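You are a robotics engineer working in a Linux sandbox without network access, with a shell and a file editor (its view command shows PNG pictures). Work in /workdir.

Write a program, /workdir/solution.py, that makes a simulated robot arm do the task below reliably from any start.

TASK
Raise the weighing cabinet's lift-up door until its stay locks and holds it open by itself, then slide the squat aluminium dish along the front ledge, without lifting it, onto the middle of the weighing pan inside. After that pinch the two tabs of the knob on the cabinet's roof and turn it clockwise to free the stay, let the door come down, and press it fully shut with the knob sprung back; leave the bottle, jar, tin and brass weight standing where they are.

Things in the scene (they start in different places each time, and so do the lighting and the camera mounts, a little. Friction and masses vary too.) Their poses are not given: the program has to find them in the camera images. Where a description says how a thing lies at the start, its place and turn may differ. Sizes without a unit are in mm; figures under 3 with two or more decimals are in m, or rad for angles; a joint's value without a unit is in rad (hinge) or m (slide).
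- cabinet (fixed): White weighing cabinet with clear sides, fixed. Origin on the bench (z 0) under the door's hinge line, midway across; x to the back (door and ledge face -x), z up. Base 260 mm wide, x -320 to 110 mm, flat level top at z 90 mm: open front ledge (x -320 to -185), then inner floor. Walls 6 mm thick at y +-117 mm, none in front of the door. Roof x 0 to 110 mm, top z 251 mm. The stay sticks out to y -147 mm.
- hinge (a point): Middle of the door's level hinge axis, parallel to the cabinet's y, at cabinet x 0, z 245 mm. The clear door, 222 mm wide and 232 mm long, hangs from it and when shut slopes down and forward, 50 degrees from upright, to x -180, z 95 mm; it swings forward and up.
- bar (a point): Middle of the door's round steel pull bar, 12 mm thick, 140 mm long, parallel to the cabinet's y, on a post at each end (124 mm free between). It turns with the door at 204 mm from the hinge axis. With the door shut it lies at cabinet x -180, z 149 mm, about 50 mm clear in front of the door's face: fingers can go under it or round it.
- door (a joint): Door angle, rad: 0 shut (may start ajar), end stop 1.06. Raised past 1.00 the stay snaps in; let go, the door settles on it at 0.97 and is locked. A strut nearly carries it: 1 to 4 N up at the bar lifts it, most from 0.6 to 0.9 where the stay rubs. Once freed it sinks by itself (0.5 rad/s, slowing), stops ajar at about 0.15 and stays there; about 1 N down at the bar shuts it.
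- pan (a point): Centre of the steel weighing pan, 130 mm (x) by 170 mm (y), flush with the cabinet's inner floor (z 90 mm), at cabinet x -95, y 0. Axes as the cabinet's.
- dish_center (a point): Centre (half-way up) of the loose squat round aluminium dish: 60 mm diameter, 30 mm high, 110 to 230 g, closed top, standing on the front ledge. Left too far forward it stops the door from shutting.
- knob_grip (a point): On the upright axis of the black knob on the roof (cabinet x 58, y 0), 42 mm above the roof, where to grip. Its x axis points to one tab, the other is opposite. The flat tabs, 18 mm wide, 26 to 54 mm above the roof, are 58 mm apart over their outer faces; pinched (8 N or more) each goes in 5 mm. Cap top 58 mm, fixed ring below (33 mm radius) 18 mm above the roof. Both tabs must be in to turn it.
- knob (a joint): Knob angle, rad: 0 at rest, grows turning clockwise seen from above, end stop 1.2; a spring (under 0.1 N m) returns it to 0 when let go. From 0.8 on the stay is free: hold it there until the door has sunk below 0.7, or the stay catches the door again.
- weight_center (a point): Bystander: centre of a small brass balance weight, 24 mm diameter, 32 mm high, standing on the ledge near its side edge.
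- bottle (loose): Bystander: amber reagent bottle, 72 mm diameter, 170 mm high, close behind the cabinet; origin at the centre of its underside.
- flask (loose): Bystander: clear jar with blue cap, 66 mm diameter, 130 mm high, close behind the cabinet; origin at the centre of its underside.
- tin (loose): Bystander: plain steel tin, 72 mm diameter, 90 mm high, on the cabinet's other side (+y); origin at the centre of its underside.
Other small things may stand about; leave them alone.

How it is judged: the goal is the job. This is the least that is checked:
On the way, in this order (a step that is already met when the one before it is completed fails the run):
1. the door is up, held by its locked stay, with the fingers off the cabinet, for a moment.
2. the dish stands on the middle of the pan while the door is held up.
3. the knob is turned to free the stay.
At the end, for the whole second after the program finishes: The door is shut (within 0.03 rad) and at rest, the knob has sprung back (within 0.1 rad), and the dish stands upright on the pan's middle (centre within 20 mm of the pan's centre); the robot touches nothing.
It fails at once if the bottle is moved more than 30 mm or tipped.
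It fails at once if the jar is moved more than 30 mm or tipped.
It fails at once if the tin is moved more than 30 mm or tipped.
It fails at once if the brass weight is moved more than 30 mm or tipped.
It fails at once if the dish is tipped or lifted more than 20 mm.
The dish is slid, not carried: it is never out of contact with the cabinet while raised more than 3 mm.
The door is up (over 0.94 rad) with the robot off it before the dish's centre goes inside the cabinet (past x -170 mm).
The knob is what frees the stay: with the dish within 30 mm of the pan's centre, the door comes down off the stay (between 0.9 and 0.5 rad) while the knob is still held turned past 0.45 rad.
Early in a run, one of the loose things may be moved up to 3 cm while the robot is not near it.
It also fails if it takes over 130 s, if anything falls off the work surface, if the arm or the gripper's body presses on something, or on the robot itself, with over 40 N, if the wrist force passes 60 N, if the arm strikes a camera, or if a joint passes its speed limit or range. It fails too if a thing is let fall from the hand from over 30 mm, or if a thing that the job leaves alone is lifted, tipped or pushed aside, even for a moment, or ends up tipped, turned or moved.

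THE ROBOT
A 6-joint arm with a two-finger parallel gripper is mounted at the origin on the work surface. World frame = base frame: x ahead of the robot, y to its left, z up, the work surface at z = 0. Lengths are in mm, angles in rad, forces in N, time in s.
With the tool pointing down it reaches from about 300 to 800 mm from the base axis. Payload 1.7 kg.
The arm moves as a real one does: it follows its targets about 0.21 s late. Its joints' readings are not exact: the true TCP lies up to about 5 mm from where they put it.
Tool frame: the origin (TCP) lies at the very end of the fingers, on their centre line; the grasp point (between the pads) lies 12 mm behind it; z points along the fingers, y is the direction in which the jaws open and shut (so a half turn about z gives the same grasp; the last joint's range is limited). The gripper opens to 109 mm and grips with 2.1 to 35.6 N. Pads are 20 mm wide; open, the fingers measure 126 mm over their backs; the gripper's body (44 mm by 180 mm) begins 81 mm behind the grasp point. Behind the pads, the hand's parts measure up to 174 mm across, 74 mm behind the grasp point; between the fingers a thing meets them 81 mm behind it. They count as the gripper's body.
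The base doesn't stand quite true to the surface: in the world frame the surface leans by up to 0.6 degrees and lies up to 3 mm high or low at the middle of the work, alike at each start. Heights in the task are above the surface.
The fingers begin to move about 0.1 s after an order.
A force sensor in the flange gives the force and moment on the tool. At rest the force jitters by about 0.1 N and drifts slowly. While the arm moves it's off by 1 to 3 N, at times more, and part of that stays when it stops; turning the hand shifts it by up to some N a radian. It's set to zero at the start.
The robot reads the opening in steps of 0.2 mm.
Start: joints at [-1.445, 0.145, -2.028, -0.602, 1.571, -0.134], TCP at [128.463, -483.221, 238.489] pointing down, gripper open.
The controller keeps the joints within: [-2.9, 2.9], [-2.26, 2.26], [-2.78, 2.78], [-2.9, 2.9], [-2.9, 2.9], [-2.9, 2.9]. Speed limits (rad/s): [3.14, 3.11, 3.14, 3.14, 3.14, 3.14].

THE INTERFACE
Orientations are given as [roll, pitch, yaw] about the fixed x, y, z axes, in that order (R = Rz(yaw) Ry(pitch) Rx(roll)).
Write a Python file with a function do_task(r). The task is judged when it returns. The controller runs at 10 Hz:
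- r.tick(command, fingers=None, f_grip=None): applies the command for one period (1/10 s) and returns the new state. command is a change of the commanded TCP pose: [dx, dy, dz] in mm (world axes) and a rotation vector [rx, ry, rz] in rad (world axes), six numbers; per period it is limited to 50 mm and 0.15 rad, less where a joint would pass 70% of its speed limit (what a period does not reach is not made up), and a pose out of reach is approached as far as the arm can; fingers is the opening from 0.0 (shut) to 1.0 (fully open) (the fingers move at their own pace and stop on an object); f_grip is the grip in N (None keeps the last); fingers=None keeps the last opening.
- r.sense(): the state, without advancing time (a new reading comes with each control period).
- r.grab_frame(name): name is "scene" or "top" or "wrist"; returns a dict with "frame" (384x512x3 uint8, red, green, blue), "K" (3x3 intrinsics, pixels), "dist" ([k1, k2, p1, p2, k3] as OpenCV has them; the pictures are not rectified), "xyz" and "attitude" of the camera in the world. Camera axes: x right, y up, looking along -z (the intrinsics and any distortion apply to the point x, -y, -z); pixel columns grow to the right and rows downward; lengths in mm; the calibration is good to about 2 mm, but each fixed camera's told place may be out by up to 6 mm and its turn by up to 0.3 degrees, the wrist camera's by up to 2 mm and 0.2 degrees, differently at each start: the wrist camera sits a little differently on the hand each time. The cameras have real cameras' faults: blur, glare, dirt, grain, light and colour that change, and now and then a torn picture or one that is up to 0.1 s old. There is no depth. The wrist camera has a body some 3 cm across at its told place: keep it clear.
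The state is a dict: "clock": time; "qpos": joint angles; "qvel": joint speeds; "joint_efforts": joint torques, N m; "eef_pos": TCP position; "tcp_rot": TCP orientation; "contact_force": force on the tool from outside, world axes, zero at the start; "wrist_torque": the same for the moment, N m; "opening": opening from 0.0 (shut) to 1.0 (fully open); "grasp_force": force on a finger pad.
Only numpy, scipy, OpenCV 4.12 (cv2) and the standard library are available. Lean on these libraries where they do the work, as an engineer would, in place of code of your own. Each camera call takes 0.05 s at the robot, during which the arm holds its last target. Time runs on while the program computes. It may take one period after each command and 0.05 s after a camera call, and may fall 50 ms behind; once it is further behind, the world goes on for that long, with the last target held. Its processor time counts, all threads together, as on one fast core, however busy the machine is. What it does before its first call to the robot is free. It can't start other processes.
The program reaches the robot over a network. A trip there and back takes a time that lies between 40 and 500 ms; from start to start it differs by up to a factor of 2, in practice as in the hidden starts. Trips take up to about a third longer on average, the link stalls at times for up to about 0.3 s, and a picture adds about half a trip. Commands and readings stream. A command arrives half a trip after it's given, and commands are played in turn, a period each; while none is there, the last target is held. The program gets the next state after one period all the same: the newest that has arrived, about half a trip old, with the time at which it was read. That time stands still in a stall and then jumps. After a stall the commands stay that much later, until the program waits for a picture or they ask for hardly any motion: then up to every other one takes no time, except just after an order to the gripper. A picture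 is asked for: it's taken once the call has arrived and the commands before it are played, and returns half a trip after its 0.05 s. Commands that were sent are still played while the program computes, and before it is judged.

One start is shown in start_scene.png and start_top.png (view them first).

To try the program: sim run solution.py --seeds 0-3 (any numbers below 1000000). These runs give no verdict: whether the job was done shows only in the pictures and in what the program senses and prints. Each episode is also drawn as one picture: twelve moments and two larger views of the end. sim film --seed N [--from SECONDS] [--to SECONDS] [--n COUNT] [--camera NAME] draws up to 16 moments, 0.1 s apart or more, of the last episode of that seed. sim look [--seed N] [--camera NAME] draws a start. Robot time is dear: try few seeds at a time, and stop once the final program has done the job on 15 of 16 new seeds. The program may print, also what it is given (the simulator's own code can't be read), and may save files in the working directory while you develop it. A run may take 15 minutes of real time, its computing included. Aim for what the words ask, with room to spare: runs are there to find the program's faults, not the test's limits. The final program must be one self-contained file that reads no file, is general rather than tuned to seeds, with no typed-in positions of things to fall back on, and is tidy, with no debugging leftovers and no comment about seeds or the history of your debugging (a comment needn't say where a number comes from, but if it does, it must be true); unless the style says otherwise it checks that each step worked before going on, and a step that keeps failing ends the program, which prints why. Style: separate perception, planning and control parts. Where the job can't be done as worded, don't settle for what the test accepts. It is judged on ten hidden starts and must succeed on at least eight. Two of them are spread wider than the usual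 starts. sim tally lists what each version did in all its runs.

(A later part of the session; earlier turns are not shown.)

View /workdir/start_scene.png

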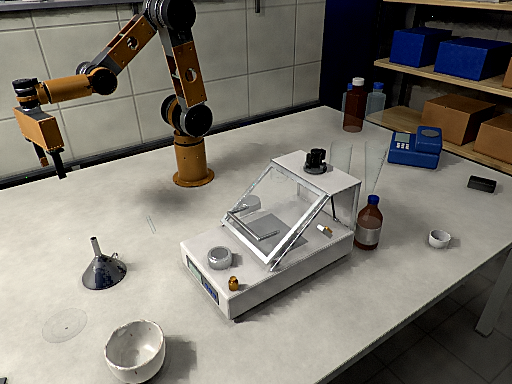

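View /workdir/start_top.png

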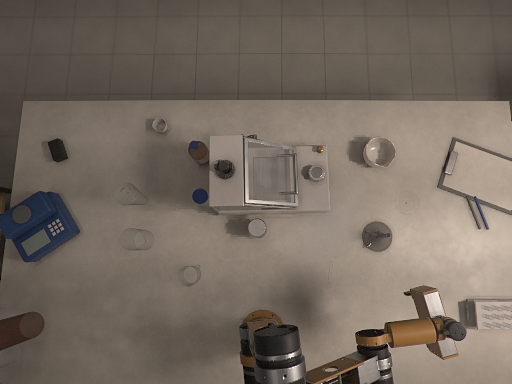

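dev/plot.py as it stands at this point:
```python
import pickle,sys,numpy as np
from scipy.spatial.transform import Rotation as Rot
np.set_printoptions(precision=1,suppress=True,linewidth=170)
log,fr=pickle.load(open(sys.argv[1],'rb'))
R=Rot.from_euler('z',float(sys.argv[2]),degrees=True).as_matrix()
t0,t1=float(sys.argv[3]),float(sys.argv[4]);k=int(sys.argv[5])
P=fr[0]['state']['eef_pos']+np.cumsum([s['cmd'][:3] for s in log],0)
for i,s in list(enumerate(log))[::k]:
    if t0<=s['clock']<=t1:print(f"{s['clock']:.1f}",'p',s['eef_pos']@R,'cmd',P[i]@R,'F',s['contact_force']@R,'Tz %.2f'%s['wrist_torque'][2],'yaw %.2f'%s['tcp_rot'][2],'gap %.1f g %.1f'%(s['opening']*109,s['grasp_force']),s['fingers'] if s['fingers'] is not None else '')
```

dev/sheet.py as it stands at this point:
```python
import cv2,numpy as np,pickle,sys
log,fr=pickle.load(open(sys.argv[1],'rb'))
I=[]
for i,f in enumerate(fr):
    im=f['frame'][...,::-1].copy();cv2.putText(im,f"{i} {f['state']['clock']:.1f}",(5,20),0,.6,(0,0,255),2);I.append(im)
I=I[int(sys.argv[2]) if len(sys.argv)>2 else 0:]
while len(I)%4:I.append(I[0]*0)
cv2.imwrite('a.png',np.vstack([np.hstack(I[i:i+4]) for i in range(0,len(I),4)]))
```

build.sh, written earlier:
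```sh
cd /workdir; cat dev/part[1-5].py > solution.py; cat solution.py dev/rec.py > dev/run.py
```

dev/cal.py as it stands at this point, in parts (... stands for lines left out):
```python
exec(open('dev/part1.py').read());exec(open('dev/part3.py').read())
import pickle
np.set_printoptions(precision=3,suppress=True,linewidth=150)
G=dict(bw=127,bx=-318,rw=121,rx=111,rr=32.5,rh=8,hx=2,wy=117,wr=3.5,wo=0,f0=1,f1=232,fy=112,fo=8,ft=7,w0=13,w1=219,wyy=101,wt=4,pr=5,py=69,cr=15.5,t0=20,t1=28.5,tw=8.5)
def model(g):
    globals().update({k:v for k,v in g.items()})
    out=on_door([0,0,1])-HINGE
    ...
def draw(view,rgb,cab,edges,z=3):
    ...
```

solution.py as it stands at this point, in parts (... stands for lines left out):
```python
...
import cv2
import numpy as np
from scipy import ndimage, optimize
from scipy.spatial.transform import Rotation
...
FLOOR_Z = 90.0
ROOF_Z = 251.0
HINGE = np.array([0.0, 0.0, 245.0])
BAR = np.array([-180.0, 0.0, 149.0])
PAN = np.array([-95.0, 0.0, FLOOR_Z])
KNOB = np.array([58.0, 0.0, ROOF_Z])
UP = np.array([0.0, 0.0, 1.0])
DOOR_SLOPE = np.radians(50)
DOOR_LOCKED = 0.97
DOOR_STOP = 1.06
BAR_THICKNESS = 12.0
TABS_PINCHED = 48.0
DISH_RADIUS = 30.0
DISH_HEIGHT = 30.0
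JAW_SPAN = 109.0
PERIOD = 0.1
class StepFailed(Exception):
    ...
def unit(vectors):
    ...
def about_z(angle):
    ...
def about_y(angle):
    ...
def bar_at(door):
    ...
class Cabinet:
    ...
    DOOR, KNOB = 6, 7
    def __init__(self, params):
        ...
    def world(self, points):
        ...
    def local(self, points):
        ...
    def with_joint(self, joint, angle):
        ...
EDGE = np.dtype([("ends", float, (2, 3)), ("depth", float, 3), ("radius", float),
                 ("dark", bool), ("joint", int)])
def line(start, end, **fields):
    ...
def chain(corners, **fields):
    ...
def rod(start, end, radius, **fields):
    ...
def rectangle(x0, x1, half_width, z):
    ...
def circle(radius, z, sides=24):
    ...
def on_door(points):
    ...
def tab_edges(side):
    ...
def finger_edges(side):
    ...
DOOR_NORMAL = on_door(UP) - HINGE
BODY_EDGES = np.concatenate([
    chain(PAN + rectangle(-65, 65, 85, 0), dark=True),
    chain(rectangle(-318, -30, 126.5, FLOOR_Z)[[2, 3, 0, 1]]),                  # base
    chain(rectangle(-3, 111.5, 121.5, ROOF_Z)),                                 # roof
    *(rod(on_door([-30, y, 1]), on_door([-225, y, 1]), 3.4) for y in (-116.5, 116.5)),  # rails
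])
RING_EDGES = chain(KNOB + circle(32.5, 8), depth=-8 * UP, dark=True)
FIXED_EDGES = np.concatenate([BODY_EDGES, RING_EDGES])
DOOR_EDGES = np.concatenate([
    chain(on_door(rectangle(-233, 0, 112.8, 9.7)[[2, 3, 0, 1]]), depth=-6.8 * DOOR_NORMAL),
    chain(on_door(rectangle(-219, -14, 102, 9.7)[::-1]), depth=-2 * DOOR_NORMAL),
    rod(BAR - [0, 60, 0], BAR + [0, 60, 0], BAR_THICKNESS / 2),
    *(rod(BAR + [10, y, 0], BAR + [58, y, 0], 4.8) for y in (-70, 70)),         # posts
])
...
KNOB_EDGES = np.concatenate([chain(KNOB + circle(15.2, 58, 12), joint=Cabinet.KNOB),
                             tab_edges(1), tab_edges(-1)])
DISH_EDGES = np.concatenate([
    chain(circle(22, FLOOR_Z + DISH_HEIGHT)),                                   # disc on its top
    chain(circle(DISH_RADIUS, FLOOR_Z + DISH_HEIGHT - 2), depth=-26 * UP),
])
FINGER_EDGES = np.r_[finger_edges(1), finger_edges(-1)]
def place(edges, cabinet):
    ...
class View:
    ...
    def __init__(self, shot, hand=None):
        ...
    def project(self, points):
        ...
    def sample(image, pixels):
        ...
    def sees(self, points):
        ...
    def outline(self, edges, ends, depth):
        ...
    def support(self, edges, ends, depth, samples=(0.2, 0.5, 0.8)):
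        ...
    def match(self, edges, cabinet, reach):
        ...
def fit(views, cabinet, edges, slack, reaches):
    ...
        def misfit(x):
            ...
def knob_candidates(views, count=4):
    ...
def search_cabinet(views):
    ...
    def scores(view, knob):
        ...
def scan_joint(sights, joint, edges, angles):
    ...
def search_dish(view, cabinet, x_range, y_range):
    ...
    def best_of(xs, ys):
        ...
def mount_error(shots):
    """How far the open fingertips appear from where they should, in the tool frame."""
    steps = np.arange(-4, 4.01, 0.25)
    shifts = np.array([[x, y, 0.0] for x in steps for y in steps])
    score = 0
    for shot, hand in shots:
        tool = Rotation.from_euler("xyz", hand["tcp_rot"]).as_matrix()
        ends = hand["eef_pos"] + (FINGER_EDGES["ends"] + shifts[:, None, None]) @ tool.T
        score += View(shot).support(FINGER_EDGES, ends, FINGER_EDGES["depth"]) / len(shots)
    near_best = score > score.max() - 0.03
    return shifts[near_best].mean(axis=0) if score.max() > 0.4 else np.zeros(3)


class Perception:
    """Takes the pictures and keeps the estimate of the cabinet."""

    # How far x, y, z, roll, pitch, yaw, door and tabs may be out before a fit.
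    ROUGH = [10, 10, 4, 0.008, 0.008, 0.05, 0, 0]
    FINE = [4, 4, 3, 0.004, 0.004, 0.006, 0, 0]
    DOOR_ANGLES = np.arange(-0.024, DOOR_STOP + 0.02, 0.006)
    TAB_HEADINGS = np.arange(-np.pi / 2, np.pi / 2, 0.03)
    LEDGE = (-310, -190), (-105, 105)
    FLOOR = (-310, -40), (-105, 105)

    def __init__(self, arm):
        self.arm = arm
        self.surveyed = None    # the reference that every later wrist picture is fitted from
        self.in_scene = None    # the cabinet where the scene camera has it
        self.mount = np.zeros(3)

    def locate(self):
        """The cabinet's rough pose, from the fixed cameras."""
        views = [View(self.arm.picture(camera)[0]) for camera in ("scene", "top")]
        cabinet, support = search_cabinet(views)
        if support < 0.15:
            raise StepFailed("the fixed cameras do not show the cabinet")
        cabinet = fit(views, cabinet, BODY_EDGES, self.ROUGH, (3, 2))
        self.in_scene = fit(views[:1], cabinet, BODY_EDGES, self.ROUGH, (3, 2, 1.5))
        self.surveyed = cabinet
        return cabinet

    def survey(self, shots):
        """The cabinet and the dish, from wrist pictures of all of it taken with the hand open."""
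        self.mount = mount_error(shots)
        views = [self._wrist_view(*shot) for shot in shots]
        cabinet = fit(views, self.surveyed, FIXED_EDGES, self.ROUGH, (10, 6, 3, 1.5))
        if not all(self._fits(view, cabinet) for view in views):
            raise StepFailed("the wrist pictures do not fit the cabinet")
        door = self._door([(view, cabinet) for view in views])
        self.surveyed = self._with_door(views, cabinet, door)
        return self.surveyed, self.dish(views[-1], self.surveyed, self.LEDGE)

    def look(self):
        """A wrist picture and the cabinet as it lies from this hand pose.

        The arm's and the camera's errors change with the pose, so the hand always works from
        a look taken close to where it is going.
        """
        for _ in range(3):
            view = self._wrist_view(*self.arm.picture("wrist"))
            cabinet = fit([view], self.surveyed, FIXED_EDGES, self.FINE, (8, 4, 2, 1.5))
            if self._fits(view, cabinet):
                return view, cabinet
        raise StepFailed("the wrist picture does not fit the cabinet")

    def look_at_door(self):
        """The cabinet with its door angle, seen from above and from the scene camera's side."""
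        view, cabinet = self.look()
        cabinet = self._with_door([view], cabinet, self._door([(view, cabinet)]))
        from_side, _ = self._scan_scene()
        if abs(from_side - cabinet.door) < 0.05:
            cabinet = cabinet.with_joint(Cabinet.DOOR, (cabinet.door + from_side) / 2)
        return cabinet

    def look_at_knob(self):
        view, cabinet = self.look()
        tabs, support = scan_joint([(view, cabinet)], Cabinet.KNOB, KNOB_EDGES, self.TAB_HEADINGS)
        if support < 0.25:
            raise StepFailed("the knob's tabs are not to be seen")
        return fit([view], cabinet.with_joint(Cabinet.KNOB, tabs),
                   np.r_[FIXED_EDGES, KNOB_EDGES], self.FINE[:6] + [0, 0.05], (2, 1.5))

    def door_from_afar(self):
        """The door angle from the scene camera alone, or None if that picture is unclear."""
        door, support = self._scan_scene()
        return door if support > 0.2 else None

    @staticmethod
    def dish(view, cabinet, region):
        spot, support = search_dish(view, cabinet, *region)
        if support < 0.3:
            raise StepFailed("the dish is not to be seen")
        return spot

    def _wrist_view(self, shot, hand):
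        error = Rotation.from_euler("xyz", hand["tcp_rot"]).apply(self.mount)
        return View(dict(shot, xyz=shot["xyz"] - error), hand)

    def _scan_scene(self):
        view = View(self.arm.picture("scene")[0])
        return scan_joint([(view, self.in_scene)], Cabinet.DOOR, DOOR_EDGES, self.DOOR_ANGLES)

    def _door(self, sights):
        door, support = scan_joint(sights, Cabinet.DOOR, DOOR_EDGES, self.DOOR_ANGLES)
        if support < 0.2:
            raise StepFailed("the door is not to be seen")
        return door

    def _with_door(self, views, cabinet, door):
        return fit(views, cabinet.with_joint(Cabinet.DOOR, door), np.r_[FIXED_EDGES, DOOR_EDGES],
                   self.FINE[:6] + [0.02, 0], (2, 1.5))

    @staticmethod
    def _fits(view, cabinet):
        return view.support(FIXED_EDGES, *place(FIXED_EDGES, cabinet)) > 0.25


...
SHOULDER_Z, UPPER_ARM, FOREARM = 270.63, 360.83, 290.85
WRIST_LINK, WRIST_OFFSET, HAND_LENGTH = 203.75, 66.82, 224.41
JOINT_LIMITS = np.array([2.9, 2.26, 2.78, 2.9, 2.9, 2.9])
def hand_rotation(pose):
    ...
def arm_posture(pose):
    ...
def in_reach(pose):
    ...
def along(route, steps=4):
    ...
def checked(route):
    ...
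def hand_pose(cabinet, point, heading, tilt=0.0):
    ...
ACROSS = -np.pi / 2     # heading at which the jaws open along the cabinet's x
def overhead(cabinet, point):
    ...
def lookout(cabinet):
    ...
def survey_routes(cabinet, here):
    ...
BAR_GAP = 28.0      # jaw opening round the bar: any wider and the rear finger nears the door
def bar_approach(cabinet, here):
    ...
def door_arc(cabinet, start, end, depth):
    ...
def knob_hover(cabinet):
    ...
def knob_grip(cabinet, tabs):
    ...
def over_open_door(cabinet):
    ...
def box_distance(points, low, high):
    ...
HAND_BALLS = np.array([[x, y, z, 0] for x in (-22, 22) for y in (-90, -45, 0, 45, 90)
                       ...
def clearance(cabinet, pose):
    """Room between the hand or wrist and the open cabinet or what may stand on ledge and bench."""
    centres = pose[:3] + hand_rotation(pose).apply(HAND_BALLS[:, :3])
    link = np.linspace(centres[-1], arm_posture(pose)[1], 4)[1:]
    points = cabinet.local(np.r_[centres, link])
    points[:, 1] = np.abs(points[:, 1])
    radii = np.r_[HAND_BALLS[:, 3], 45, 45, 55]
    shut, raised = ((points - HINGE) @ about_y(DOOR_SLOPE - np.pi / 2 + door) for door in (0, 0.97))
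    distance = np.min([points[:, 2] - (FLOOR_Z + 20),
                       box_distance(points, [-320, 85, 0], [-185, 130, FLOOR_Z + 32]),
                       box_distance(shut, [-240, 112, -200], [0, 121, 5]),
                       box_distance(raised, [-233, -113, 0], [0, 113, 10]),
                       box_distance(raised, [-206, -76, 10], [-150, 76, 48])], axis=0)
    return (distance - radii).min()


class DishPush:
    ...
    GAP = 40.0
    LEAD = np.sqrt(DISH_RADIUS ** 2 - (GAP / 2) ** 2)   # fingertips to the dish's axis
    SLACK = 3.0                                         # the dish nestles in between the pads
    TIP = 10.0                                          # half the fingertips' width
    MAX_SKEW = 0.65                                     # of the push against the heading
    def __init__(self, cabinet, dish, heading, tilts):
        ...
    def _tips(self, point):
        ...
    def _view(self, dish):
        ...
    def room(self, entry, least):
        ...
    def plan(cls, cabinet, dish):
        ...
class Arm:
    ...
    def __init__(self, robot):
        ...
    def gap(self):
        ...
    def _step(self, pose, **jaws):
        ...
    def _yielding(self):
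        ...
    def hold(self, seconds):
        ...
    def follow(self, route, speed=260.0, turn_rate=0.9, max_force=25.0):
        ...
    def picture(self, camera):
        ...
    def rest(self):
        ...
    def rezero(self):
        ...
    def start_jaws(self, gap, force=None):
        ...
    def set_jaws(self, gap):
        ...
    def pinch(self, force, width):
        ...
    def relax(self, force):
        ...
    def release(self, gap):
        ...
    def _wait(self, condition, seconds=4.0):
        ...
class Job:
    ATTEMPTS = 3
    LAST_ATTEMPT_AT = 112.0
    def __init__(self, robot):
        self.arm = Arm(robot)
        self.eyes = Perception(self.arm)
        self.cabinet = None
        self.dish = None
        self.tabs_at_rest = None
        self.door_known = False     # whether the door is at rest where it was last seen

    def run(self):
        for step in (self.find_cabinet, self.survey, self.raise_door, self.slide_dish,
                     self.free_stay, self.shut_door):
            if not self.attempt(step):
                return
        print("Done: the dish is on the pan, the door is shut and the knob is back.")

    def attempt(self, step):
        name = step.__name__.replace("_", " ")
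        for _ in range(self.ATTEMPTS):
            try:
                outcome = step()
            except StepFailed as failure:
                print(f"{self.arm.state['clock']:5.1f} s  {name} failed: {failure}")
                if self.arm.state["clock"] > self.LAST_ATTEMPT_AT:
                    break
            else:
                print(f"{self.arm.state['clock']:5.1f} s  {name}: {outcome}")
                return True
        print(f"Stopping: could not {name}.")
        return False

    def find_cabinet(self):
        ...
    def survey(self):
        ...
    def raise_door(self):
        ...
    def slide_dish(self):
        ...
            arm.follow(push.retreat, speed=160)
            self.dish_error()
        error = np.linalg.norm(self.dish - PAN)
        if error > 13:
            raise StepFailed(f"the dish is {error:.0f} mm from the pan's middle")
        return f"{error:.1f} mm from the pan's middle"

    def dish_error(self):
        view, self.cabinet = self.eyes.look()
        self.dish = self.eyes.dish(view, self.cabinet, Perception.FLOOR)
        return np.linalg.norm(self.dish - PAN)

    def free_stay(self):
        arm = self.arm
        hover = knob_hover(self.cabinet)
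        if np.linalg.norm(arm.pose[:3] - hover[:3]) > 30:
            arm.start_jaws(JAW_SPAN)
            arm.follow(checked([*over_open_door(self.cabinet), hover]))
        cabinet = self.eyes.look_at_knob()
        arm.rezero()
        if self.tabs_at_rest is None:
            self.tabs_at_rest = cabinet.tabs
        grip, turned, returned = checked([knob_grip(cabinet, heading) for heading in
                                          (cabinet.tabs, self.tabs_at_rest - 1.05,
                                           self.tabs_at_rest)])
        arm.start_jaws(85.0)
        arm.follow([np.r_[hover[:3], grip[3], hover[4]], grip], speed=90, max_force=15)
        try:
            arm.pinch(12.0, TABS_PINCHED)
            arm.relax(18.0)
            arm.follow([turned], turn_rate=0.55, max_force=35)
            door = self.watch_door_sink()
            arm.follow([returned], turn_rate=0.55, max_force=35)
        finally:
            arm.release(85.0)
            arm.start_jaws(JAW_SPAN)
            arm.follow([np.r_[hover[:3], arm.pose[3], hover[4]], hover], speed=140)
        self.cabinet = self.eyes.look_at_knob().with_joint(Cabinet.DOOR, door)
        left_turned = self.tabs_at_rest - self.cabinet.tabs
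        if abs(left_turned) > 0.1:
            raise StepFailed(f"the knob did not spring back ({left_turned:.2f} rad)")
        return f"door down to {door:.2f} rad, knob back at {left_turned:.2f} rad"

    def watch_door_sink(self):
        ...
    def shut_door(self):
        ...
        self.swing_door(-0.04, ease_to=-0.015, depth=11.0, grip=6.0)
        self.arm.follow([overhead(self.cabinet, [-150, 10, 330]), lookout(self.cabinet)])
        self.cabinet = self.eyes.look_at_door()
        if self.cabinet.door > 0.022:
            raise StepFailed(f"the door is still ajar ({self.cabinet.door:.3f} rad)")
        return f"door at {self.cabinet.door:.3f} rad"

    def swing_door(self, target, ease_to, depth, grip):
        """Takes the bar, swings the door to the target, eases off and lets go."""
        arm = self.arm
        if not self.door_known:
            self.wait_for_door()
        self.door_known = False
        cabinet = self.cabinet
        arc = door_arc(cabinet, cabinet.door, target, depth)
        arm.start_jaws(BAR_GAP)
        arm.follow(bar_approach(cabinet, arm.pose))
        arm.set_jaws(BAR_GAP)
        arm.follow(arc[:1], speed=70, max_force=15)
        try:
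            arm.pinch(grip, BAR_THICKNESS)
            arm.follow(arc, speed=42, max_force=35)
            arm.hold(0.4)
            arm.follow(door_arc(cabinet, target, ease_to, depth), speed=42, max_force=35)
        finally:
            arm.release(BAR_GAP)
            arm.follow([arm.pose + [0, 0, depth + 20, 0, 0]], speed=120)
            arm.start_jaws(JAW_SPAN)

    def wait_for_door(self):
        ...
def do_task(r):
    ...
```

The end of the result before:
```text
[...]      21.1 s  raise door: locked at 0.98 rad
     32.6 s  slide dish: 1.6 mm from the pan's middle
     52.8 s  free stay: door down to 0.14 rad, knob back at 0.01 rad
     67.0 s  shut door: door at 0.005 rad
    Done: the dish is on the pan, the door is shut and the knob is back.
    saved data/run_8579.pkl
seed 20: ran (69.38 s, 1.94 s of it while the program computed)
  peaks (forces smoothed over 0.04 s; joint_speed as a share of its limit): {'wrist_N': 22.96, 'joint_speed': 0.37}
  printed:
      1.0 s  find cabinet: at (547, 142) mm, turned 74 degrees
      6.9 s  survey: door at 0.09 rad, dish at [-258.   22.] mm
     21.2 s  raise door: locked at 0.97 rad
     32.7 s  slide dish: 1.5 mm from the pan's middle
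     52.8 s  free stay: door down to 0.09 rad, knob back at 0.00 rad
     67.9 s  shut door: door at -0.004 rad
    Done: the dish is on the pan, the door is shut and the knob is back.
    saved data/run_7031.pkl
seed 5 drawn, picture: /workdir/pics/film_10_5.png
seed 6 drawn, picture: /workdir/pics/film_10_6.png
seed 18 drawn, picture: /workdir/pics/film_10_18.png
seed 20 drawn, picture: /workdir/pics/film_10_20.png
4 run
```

```bash
cd /workdir; python3 dev/replay.py data/run_{1630,1139,8579,7031}.pkl; python3 dev/plot.py data/run_7031.pkl 74 38 52 5;python3 dev/plot.py data/run_7031.pkl 74 11 20 4; python3 dev/sheet.py data/run_7031.pkl 2
```

View /workdir/a.png

```text
data/run_1630.pkl mount [0.956 0.235 0.   ] scene door 0.072 [687.786 -22.174   2.322  -0.009  -0.002   1.137   0.085   0.   ] [-277.    2.   90.]
   2 5s at [-47.  54. 386.] fit 0.58 door 0.090 0.66 -> 0.091 [-0.488  0.192 -0.251  0.002  0.    -0.   ]
   3 7s at [-191.   45.  359.] fit 0.64 door 0.066 0.73 -> 0.069 [ 0.364 -0.391 -0.442 -0.001  0.003  0.   ]
   5 20s at [-181.    0.  399.] fit 0.59 door 0.960 0.74 -> 0.962 [ 0.378 -0.322 -1.206 -0.001  0.006 -0.002]
   6 scene (np.float64(1.0319999999999996), np.float64(0.5670516037937493))
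   7 25s at [-350.    2.  170.] fit 0.72 dish (array([-275.5,    2.5,   90. ]), np.float64(0.6879054537382572)) [-1.03   0.453 -1.177  0.001  0.008  0.001  0.     0.   ]
   8 33s at [-348.    3.  170.] fit 0.71 dish (array([-96.5,   0. ,  90. ]), np.float64(0.7309240776055902)) [-0.941  0.67  -1.117  0.002  0.007  0.     0.     0.   ]
   9 38s at [ 60.   0. 330.] fit 0.46 knob 0.52 -0.001 [-0.227  1.081 -1.687]
   11 scene (np.float64(0.13799999999999996), np.float64(0.49401642718064603))
   12 51s at [ 61.   0. 330.] fit 0.37 knob 0.58 0.001 [-0.101  1.158 -1.67 ]
   13 53s at [-35.  55. 383.] fit 0.61 door 0.150 0.73 -> 0.153 [-0.453  0.124 -0.735  0.001  0.001 -0.   ]
   14 scene (np.float64(0.13199999999999998), np.float64(0.4970744268705431))
   16 64s at [-35.  55. 384.] fit 0.57 door 0.012 0.63 -> 0.006 [-0.59   0.408  0.146  0.003 -0.     0.   ]
   17 scene (np.float64(-0.012000000000000004), np.float64(0.5461573966139812))
data/run_1139.pkl mount [-1.141  0.435  0.   ] scene door 0.114 [638.632 -10.564  -1.827  -0.007   0.005   1.194   0.105   0.   ] [-245.   26.   90.]
   2 4s at [-40.  59. 387.] fit 0.53 door 0.102 0.51 -> 0.097 [ 0.754  0.295  4.615  0.001 -0.005 -0.   ]
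   3 6s at [-184.   49.  362.] fit 0.54 door 0.102 0.54 -> 0.099 [ 2.097 -0.988  4.91  -0.005 -0.     0.003]
   5 19s at [-181.    0.  399.] fit 0.53 door 0.978 0.76 -> 0.975 [ 1.312 -0.575  5.7   -0.    -0.003  0.004]
   6 scene (np.float64(0.9719999999999998), np.float64(0.6386409493422107))
   7 23s at [-324.   30.  174.] fit 0.66 dish (array([-241.5,   26.5,   90. ]), np.float64(0.5375982489089065)) [ 1.464  2.124  2.227 -0.002 -0.005  0.003  0.     0.   ]
   8 31s at [-322.   32.  169.] fit 0.64 dish (array([-92. ,  -0.5,  90. ]), np.float64(0.5995110975945055)) [ 1.356  2.491  2.259 -0.003 -0.007  0.004  0.     0.   ]
   9 35s at [ 58.   1. 334.] fit 0.44 knob 0.50 0.007 [ 0.042 -0.732  3.906]
   11 scene (np.float64(0.17399999999999996), np.float64(0.5510198066459271))
   12 50s at [ 59.   1. 333.] fit 0.40 knob 0.34 0.002 [-0.189 -0.209  2.021]
   13 52s at [-34.  55. 387.] fit 0.52 door 0.150 0.56 -> 0.143 [ 1.076 -0.712  4.942 -0.002 -0.001  0.002]
   14 scene (np.float64(0.16199999999999995), np.float64(0.5446527851963797))
   16 62s at [-36.  54. 390.] fit 0.50 door 0.006 0.57 -> 0.006 [ 1.547 -0.393  4.558 -0.003 -0.003  0.001]
   17 scene (np.float64(-6.938893903907228e-18), np.float64(0.5892437440047517))
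data/run_8579.pkl mount [-2.076  0.5    0.   ] scene door 0.108 [621.545 110.841   2.626  -0.008  -0.003   1.008   0.115   0.   ] [-250.5  -25.    90. ]
   2 5s at [-35.  55. 380.] fit 0.58 door 0.120 0.67 -> 0.117 [ 0.19   0.206  0.669 -0.001 -0.002 -0.002]
   3 7s at [-179.   47.  355.] fit 0.62 door 0.090 0.74 -> 0.091 [ 0.306 -0.379 -0.477 -0.     0.002  0.004]
   5 20s at [-181.   -0.  399.] fit 0.58 door 0.990 0.74 -> 0.990 [ 0.375 -0.468 -0.303 -0.001  0.002 -0.002]
   6 scene (np.float64(0.9659999999999997), np.float64(0.7115167031035966))
   7 25s at [-324.  -33.  170.] fit 0.73 dish (array([-252. ,  -26.5,   90. ]), np.float64(0.6930836593314869)) [-2.761 -0.423 -0.66   0.     0.007  0.001  0.     0.   ]
   8 33s at [-326.  -32.  170.] fit 0.72 dish (array([-96.5,   0.5,  90. ]), np.float64(0.5179607652259759)) [-2.641 -0.313 -0.544  0.     0.006  0.001  0.     0.   ]
   9 37s at [ 58.   2. 330.] fit 0.43 knob 0.53 0.001 [-0.442  0.996 -1.687]
   11 scene (np.float64(0.14399999999999996), np.float64(0.6659589872800473))
   12 53s at [ 58.   2. 330.] fit 0.40 knob 0.51 -0.011 [-0.297  0.95  -1.792]
   13 55s at [-34.  57. 383.] fit 0.60 door 0.150 0.62 -> 0.155 [ 0.325 -0.181 -0.272 -0.002  0.    -0.002]
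   14 scene (np.float64(0.13799999999999996), np.float64(0.6861360656485269))
   16 66s at [-35.  55. 385.] fit 0.58 door 0.006 0.52 -> 0.011 [ 0.26   0.176  1.011 -0.    -0.003 -0.001]
   17 scene (np.float64(-6.938893903907228e-18), np.float64(0.651254812285031))
data/run_7031.pkl mount [-0.723 -0.045  0.   ] scene door 0.024 [550.404 150.049   1.217  -0.003  -0.002   1.297   0.086   0.   ] [-257.5   21.5   90. ]
   2 5s at [-42.  56. 388.] fit 0.61 door 0.090 0.61 -> 0.090 [ 0.423 -0.097 -0.206 -0.002  0.     0.   ]
   3 7s at [-186.   47.  363.] fit 0.60 door 0.078 0.74 -> 0.087 [-0.453 -0.39  -0.265  0.001  0.005 -0.001]
   5 21s at [-181.    0.  399.] fit 0.64 door 0.978 0.74 -> 0.974 [ 0.201 -0.511  0.308 -0.001  0.003 -0.004]
   6 scene (np.float64(0.9659999999999997), np.float64(0.6487671550542735))
   7 25s at [-331.   22.  170.] fit 0.70 dish (array([-259. ,   20.5,   90. ]), np.float64(0.5740549241163561)) [-1.1   -0.816 -1.458 -0.002  0.009 -0.004  0.     0.   ]
   8 33s at [-333.   23.  170.] fit 0.67 dish (array([-95. ,   1.5,  90. ]), np.float64(0.5811269301959796)) [-1.144 -0.883 -1.575 -0.002  0.008 -0.003  0.     0.   ]
   9 38s at [ 59.   1. 329.] fit 0.40 knob 0.57 0.005 [-0.499  0.638 -1.733]
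   11 scene (np.float64(0.08999999999999997), np.float64(0.6058655002180524))
   12 53s at [ 60.   2. 328.] fit 0.38 knob 0.53 0.004 [-0.187  0.482 -0.862]
   13 55s at [-33.  56. 384.] fit 0.62 door 0.156 0.69 -> 0.155 [ 0.752 -0.293 -0.48  -0.004  0.001 -0.001]
   14 scene (np.float64(0.08399999999999996), np.float64(0.6075992755530882))
   15 56s at [-33.  56. 384.] fit 0.62 door 0.156 0.68 -> 0.156 [ 0.83  -0.31  -0.486 -0.005  0.001 -0.001]
   16 scene (np.float64(0.08399999999999996), np.float64(0.6056776216791302))
   18 67s at [-35.  56. 384.] fit 0.58 door 0.006 0.62 -> 0.005 [ 0.564  0.127  0.583 -0.002 -0.002  0.   ]
   19 scene (np.float64(-0.012000000000000004), np.float64(0.5046137541392774))
38.3 p [ 355.6 -486.1  330.8] cmd [ 355.2 -485.4  287.8] F [-3.   2.3  1. ] Tz -0.04 yaw -0.28 gap 85.9 g 0.0 
38.8 p [ 355.2 -485.4  294.6] cmd [ 355.  -485.5  279.4] F [-3.1  2.5  0.2] Tz -0.03 yaw -0.27 gap 85.0 g 0.0 
39.9 p [ 354.7 -485.6  280.3] cmd [ 355.  -485.5  279.4] F [-3.   2.5  0.8] Tz -0.03 yaw -0.27 gap 85.0 g 0.0 
40.4 p [ 354.3 -485.9  280.3] cmd [ 355.  -485.5  279.4] F [-4.4  4.6  2.5] Tz -0.09 yaw -0.27 gap 52.6 g 4.0 
40.9 p [ 353.8 -486.2  280.4] cmd [ 354.8 -485.3  279.6] F [-10.7  12.    8.8] Tz -0.12 yaw -0.27 gap 47.5 g 12.0 
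41.4 p [ 353.7 -486.2  280.3] cmd [ 354.6 -485.   279.9] F [-10.6  11.6   9.9] Tz -0.12 yaw -0.27 gap 47.5 g 12.0 
41.9 p [ 353.8 -486.2  280.4] cmd [ 354.4 -484.8  280.1] F [-10.5  11.4  10.3] Tz -0.12 yaw -0.27 gap 47.5 g 12.0 
42.4 p [ 353.7 -486.1  280.3] cmd [ 354.2 -484.5  280.5] F [-9.9 11.1 11.6] Tz -0.12 yaw -0.27 gap 47.6 g 12.0 
42.9 p [ 353.7 -486.1  280.3] cmd [ 354.  -484.3  280.8] F [-9.5 10.4 12.7] Tz -0.12 yaw -0.27 gap 47.6 g 12.0 
43.4 p [ 353.7 -486.   280.3] cmd [ 353.8 -484.1  281.1] F [-7.2  7.   9.6] Tz -0.11 yaw -0.27 gap 47.5 g 12.0 
43.9 p [ 353.6 -485.9  280.5] cmd [ 353.8 -484.1  281.3] F [-5.5  4.2  6.6] Tz -0.11 yaw -0.27 gap 47.0 g 18.0 
44.4 p [ 353.6 -485.9  280.5] cmd [ 353.7 -484.   281.4] F [-5.6  4.1  6.6] Tz -0.12 yaw -0.27 gap 47.0 g 18.0 
44.9 p [ 353.6 -485.9  280.5] cmd [ 353.7 -484.   281.5] F [-6.3  4.3  6.4] Tz 0.05 yaw -0.41 gap 47.0 g 18.0 
45.4 p [ 353.5 -485.9  280.5] cmd [ 353.7 -484.   281.6] F [-5.3  5.7  6.9] Tz 0.08 yaw -0.69 gap 47.0 g 18.0 
45.9 p [ 353.5 -485.9  280.5] cmd [ 353.7 -483.9  281.7] F [-5.7  5.8  4.5] Tz 0.09 yaw -0.94 gap 47.0 g 18.0 
46.4 p [ 353.4 -485.9  280.5] cmd [ 353.6 -483.9  281.8] F [-6.   7.8  6. ] Tz 0.10 yaw -1.20 gap 47.0 g 18.0 
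46.9 p [ 353.4 -485.9  280.5] cmd [ 353.6 -483.7  281.9] F [-6.5  6.8  7. ] Tz 0.09 yaw -1.32 gap 47.0 g 18.0 
48.0 p [ 353.4 -485.8  280.5] cmd [ 353.5 -483.7  282. ] F [-5.7  5.4  4.2] Tz 0.10 yaw -1.32 gap 47.0 g 18.0 
48.5 p [ 353.4 -485.8  280.5] cmd [ 353.5 -483.7  282. ] F [-5.7  5.5  4.8] Tz 0.08 yaw -1.30 gap 47.0 g 18.0 
49.0 p [ 353.4 -485.9  280.6] cmd [ 353.5 -483.6  282.1] F [-5.   4.3  3.5] Tz 0.08 yaw -1.10 gap 47.0 g 18.0 
49.5 p [ 353.5 -485.8  280.6] cmd [ 353.5 -483.6  282.1] F [-3.4  2.6  3. ] Tz 0.07 yaw -0.84 gap 47.0 g 18.0 
50.0 p [ 353.5 -485.7  280.6] cmd [ 353.5 -483.6  282.1] F [-0.5 -1.   0.2] Tz 0.04 yaw -0.59 gap 46.8 g 18.0 
50.5 p [ 353.5 -485.7  280.6] cmd [ 353.5 -483.7  282.1] F [-1.7 -0.8 -0. ] Tz 0.02 yaw -0.32 gap 46.8 g 18.0 
51.0 p [ 352.9 -484.2  282.7] cmd [ 353.5 -483.7  282.1] F [-3.3  2.2  0.3] Tz -0.02 yaw -0.27 gap 84.8 g 0.0 1.0
51.5 p [ 352.7 -483.6  282.4] cmd [ 355.6 -484.6  325.4] F [-3.4  1.8  0.1] Tz -0.01 yaw -0.27 gap 98.3 g 0.0 
11.0 p [ 107.8 -488.4  149.8] cmd [ 108.5 -488.1  148.9] F [-3.3  2.4  0.4] Tz -0.02 yaw -0.27 gap 23.7 g 0.0 
11.5 p [ 107.4 -488.3  149.6] cmd [ 108.4 -488.2  148.9] F [-7.2 -0.2 -0.7] Tz -0.05 yaw -0.27 gap 11.7 g 11.0 
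11.8 p [ 107.4 -488.3  149.6] cmd [ 105.2 -488.2  156.6] F [-7.1 -0.2 -0.8] Tz -0.05 yaw -0.27 gap 11.7 g 11.0 
12.3 p [ 107.1 -488.2  150.5] cmd [  99.8 -488.2  172.2] F [-11.4  -9.9  -3.6] Tz -0.06 yaw -0.27 gap 11.7 g 11.0 
12.7 p [ 102.  -488.1  164.3] cmd [  95.  -488.6  188.2] F [-11.4  -7.7  -4.1] Tz 0.00 yaw -0.27 gap 11.7 g 11.0 
13.0 p [  97.6 -488.1  179.2] cmd [  91.7 -488.8  204.4] F [-7.1 -4.9 -2.6] Tz -0.03 yaw -0.27 gap 11.7 g 11.0 
13.4 p [  94.2 -488.   195.2] cmd [  90.2 -488.9  220.8] F [-5.9 -3.3 -1.9] Tz -0.04 yaw -0.27 gap 11.7 g 11.0 
13.8 p [  91.9 -487.9  213.1] cmd [  90.1 -488.9  237.3] F [ 0.9  3.1 -2.4] Tz -0.07 yaw -0.27 gap 11.7 g 11.0 
14.2 p [  91.  -487.8  229.9] cmd [  91.8 -488.8  253.8] F [ 2.3  5.5 -1.4] Tz -0.05 yaw -0.27 gap 11.7 g 11.0 
14.7 p [  91.7 -487.7  246.1] cmd [  94.9 -488.6  270. ] F [ 5.9  5.2 -2.6] Tz -0.05 yaw -0.27 gap 11.7 g 11.0 
15.0 p [  93.5 -487.6  261.5] cmd [  99.8 -488.4  286. ] F [ 8.   4.7 -3.9] Tz -0.05 yaw -0.27 gap 11.7 g 11.0 
15.4 p [  97.  -487.5  277.8] cmd [ 105.7 -488.1  301.6] F [ 3.7  4.4 -3.1] Tz -0.04 yaw -0.27 gap 11.7 g 11.0 
15.9 p [ 101.7 -487.4  293.9] cmd [ 112.6 -488.   316.7] F [ 0.9  5.3 -3.2] Tz -0.03 yaw -0.27 gap 11.7 g 11.0 
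16.2 p [ 107.8 -487.3  309.2] cmd [ 120.5 -487.8  331.3] F [-1.1  7.3 -3.1] Tz -0.02 yaw -0.27 gap 11.7 g 11.0 
16.6 p [ 114.8 -487.2  324.2] cmd [ 128.7 -487.6  344.1] F [-2.4  8.1 -1.6] Tz -0.07 yaw -0.27 gap 11.7 g 11.0 
17.0 p [ 122.7 -487.2  338.2] cmd [ 129.4 -487.5  345.2] F [-4.4  9.9  0.1] Tz -0.09 yaw -0.28 gap 11.7 g 11.0 
17.5 p [ 125.1 -486.7  342.5] cmd [ 124.5 -487.7  338.1] F [-10.9  -8.6 -19. ] Tz 0.01 yaw -0.28 gap 11.7 g 11.0 
17.9 p [ 125.1 -486.6  342.5] cmd [ 121.5 -488.2  334.1] F [-11.4  -9.8 -16.9] Tz 0.01 yaw -0.28 gap 11.7 g 11.0 
18.2 p [ 122.7 -488.6  339.3] cmd [ 121.1 -488.2  334. ] F [-3.   2.1  1. ] Tz -0.03 yaw -0.27 gap 24.2 g 0.0 
18.7 p [ 120.8 -488.3  336.4] cmd [ 121.1 -488.2  361. ] F [-3.2  2.1  0.5] Tz -0.03 yaw -0.27 gap 28.1 g 0.0 
19.0 p [ 120.7 -488.6  343.6] cmd [ 120.  -488.1  374.9] F [-3.   2.2  0.5] Tz -0.02 yaw -0.27 gap 28.1 g 0.0 
19.5 p [ 120.6 -488.4  369.8] cmd [ 114.7 -487.3  399.2] F [-2.9  2.4 -0.2] Tz -0.03 yaw -0.27 gap 43.8 g 0.0 
19.8 p [ 115.6 -488.2  394.9] cmd [ 114.7 -487.3  399.2] F [-3.4  2.6  0.6] Tz -0.02 yaw -0.27 gap 102.4 g 0.0
```

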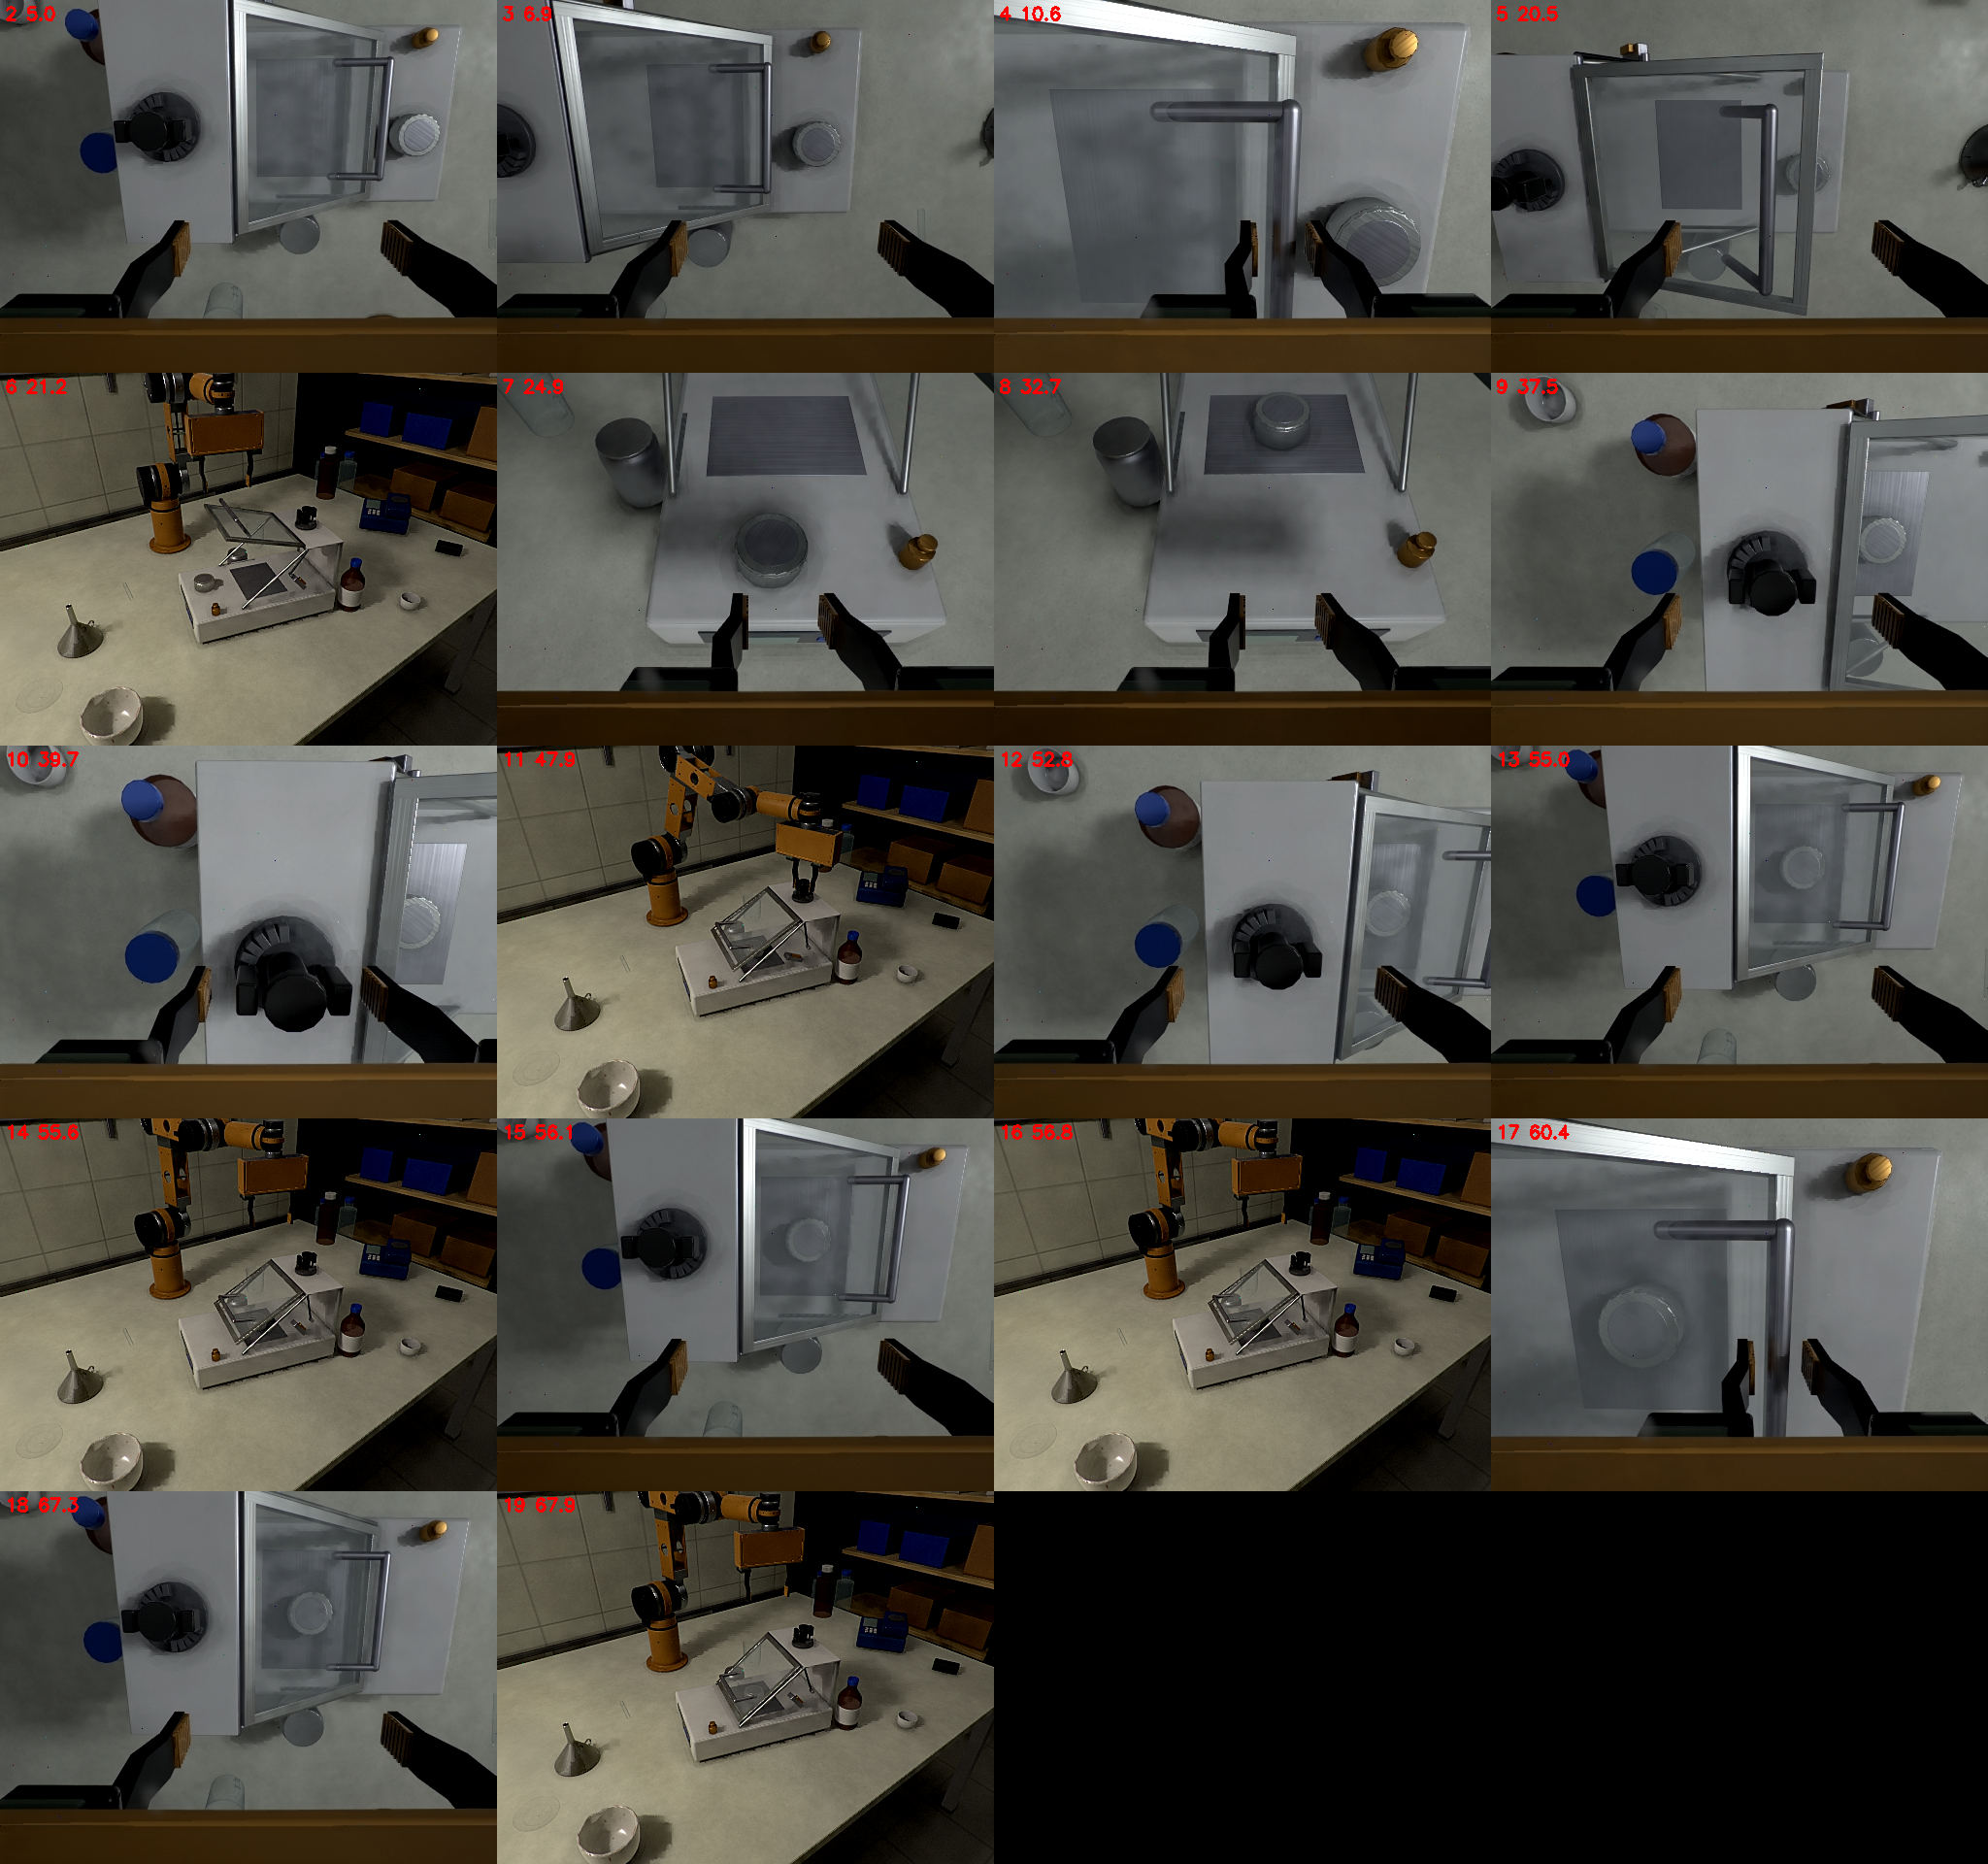

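```bash
cd /workdir; python3 - <<'E'
def sub(f,a,b):
    s=open(f).read();assert a in s,a;open(f,'w').write(s.replace(a,b))
p='dev/part3.py'
sub(p,'''        cabinet = fit(views, self.surveyed, FIXED_EDGES, self.ROUGH, (10, 6, 3, 1.5))
        if not all(self._fits(view, cabinet) for view in views):
''','''        nudges = np.r_[np.zeros((1, 8)), 7 * np.eye(3, 8), -7 * np.eye(3, 8)]
        fits = [fit(views, Cabinet(self.surveyed.params + nudge), FIXED_EDGES, self.ROUGH,
                    (8, 4, 2)) for nudge in nudges]
        cabinet = max(fits, key=lambda c: sum(self._support(view, c) for view in views))
        if min(self._support(view, cabinet) for view in views) < self.LEAST_SUPPORT:
''')
sub(p,"if self._fits(view, cabinet):","if self._support(view, cabinet) > self.LEAST_SUPPORT:")
sub(p,'''    def _fits(view, cabinet):
        return view.support(FIXED_EDGES, *place(FIXED_EDGES, cabinet)) > 0.25''','''    def _support(view, cabinet):
        return view.support(FIXED_EDGES, *place(FIXED_EDGES, cabinet))''')
sub(p,"    DOOR_ANGLES =","    LEAST_SUPPORT = 0.2\n    DOOR_ANGLES =")
sub(p,"if support < 0.25:","if support < self.LEAST_SUPPORT:")
sub(p,"if support > 0.2 else","if support > self.LEAST_SUPPORT else")
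sub(p,"if support < 0.2:","if support < self.LEAST_SUPPORT:")
sub(p,"abs(from_side - cabinet.door) < 0.05","abs(from_side - cabinet.door) < 0.035")
sub('dev/part4.py',"[-320, 85, 0]","[-320, 70, 0]")
p='dev/part5.py'
sub(p,'''        for _ in range(self.ATTEMPTS):
            try:''','''        for failures in range(self.ATTEMPTS):
            self.firmness = 1 + 0.3 * failures
            try:''')
sub(p,"        self.door_known = False     #","        self.firmness = 1.0         # scales the grips; grows as a step is tried again\n        self.door_known = False     #")
sub(p,"arm.pinch(grip, BAR","arm.pinch(grip * self.firmness, BAR")
sub(p,"arm.pinch(12.0, TABS_PINCHED)\n            arm.relax(18.0)","arm.pinch(12.0 * self.firmness, TABS_PINCHED)\n            arm.relax(18.0 * self.firmness)")
sub(p,"self.free_stay, self.shut_door):","self.free_stay, self.shut_door, self.check_dish):")
sub(p,"    def swing_door(",'''    def check_dish(self):
        error = self.dish_error(Perception.INSIDE)
        if error > 20:
            raise StepFailed(f"the dish is {error:.0f} mm from the pan's middle")
        return f"{error:.1f} mm from the pan's middle"

    def swing_door(''')
sub(p,'''    def dish_error(self):
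        view, self.cabinet = self.eyes.look()
        self.dish = self.eyes.dish(view, self.cabinet, Perception.FLOOR)''','''    def dish_error(self, region=Perception.FLOOR):
        """Looks for the dish; returns its distance from the pan's middle."""
        view, self.cabinet = self.eyes.look()
        self.dish = self.eyes.dish(view, self.cabinet, region)''')
sub('dev/part3.py',"    FLOOR = (-310","    INSIDE = (-150, -40), (-75, 75)\n    FLOOR = (-310")
E
sh dev/build.sh
cat > dev/stress.py <<'E'
exec(open('solution.py').read())
import pickle,glob,sys,time
np.set_printoptions(precision=2,suppress=True,linewidth=220)
rng=np.random.default_rng(1)
class Fake:
    def picture(s,c):
        f=s.next[c] if c in s.next else s.next
        return f,f['state']
def deg(f,m):
    a=f['frame'].astype(np.float32)
    if m=='noise':a=cv2.GaussianBlur(a,(0,0),.8)*.6+rng.normal(0,7,a.shape)
    if m=='bright':a=a*235/np.median(a)
    return dict(f,frame=np.clip(a,0,255).astype(np.uint8))
for n in sys.argv[1:]:
  log,fr0=pickle.load(open(n,'rb'))
  for m in('none','noise','bright'):
    fr=[deg(f,m) if m!='bright' or f['name']=='wrist' else f for f in fr0];A=Fake();P=Perception(A);o=[]
    try:
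        A.next={f['name']:f for f in fr[:2]};c=P.locate()
        if m!='none':P.surveyed=Cabinet(c.params+rng.uniform(-1,1,8)*[7,7,2,0,0,.025,0,0])
        t=time.time();c,d=P.survey([(f,f['state']) for f in fr[2:4]]);o+=[P.mount[:2],c.origin,'%.3f'%c.door,d[:2],'%.1fs'%(time.time()-t)]
        for i,f in list(enumerate(fr))[4:]:
          A.next=f
          if f['name']=='scene':o.append('s%.2f/%.2f'%P._scan_scene());continue
          p=c.local(f['state']['eef_pos']);tl=abs(f['state']['tcp_rot'][1])
          if p[2]<190 and tl<.1 or (p[0]>0 and p[2]<300):continue
          v,k=P.look();s=P._support(v,k)
          if p[2]<260 and p[0]<-250 or i==len(fr)-1:
              d,q=search_dish(v,k,*(P.FLOOR if i<len(fr)-1 else P.INSIDE));o.append(f"D{d[0]:.0f},{d[1]:.0f},z{k.origin[2]:.0f}/{q:.2f}/{s:.2f}")
          elif p[0]>0:o.append(f"K{P.look_at_knob().tabs:.2f}/{scan_joint([(v,k)],7,KNOB_EDGES,P.TAB_HEADINGS)[1]:.2f}/{s:.2f}")
          else:
              o.append('d%.3f'%P._with_door([v],k,P._door([(v,k)])).door)
              if i==len(fr)-2:d,q=search_dish(v,k,*P.INSIDE);o.append(f"F{d[0]:.0f},{d[1]:.0f}/{q:.2f}")
    except StepFailed as e:o.append(e)
    print(n[-8:-4],m,*o)
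E
python3 dev/stress.py data/run_{1630,1139,8579,7031}.pkl
```

```text
1630 none [0.96 0.24] [687.79 -22.18   2.31] 0.085 [-277.5    2. ] 0.5s d0.962 s1.03/0.57 D-275,2,z1/0.69/0.72 D-96,0,z1/0.73/0.71 K-0.00/0.52/0.46 s0.14/0.49 K0.00/0.58/0.37 d0.153 s0.13/0.50 d0.006 F-96,-0/0.66 s-0.01/0.55
1630 noise [0.79 0.29] [688.07 -22.54   1.39] 0.088 [-277.5    2. ] 0.5s d0.961 s1.02/0.49 D-276,2,z1/0.46/0.54 D-96,0,z1/0.45/0.54 K-0.01/0.45/0.33 s0.13/0.44 K0.00/0.47/0.28 d0.151 s0.12/0.47 d0.006 F-96,-0/0.38 s-0.01/0.48
1630 bright [0.99 0.15] [687.17 -22.65   2.47] 0.083 [-270.    6.] 0.4s d0.987 s1.03/0.57 D-276,4,z1/0.76/0.74 D-96,0,z1/0.80/0.73 K-0.00/0.57/0.37 s0.14/0.49 K-0.00/0.46/0.36 d0.142 s0.13/0.50 d0.003 F-96,-0/0.76 s-0.01/0.55
1139 none [-1.14  0.43] [640.31 -10.71   3.07] 0.097 [-244.    26.5] 0.5s d0.976 s0.97/0.64 D-242,27,z3/0.63/0.64 D-92,-0,z3/0.61/0.62 K0.01/0.51/0.44 s0.17/0.55 K0.00/0.39/0.38 d0.143 s0.16/0.54 d0.006 F-94,0/0.49 s-0.00/0.59
1139 noise [-1.18  0.61] [639.56  -9.95   1.9 ] 0.101 [-244.5   26. ] 0.5s d0.978 s0.97/0.55 D-242,28,z1/0.49/0.54 D-92,0,z2/0.48/0.56 K0.01/0.46/0.39 s0.17/0.46 K-0.01/0.38/0.33 d0.142 s0.17/0.45 d0.004 F-95,-2/0.38 s0.01/0.51
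1139 bright [-1.12  0.38] [640.15 -11.55   3.93] 0.092 [-243.   27.] 0.5s d0.974 s0.97/0.64 D-242,27,z2/0.63/0.62 D-93,-0,z2/0.67/0.62 K0.01/0.52/0.44 s0.17/0.55 K0.01/0.34/0.40 d0.140 s0.16/0.54 d0.004 F-94,0/0.56 s-0.00/0.59
8579 none [-2.08  0.5 ] [621.56 110.91   2.91] 0.114 [-250.5  -25. ] 0.5s d0.991 s0.97/0.71 D-252,-26,z2/0.69/0.73 D-96,0,z2/0.52/0.72 K0.00/0.53/0.43 s0.14/0.67 K-0.01/0.51/0.40 d0.155 s0.14/0.69 d0.011 F-98,1/0.41 s-0.00/0.65
8579 noise the dish is not to be seen
8579 bright [-1.88  0.74] [621.65 111.07   3.62] 0.087 [-252.  -27.] 0.5s d0.983 s0.97/0.71 D-252,-26,z2/0.76/0.77 D-96,0,z2/0.58/0.77 K-0.00/0.57/0.30 s0.14/0.67 K-0.00/0.51/0.30 d0.162 s0.14/0.69 d0.008 F-98,0/0.44 s-0.00/0.65
7031 none [-0.72 -0.04] [550.85 149.86   1.77] 0.086 [-257.5   21. ] 0.6s d0.974 s0.97/0.65 D-258,20,z-0/0.56/0.70 D-95,2,z-0/0.59/0.67 K0.00/0.57/0.39 s0.09/0.61 K0.01/0.58/0.39 d0.155 s0.08/0.61 d0.156 s0.08/0.61 d0.005 F-96,2/0.57 s-0.01/0.50
7031 noise [-0.81  0.01] [550.13 150.05   2.39] 0.047 [-256.5   24. ] 0.5s d0.977 s0.99/0.46 D-252,22,z1/0.27/0.47 D-102,1,z3/0.32/0.48 K-0.02/0.38/0.29 s0.09/0.48 the knob's tabs are not to be seen
7031 bright [-0.69 -0.05] [550.94 149.47   1.99] 0.084 [-258.   22.] 0.4s d0.975 s0.97/0.65 D-259,20,z-0/0.66/0.72 D-95,2,z-0/0.66/0.70 K0.00/0.59/0.35 s0.09/0.61 K0.00/0.56/0.30 d0.152 s0.08/0.61 d0.153 s0.08/0.61 d-0.021 F-95,2/0.58 s-0.01/0.50
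```

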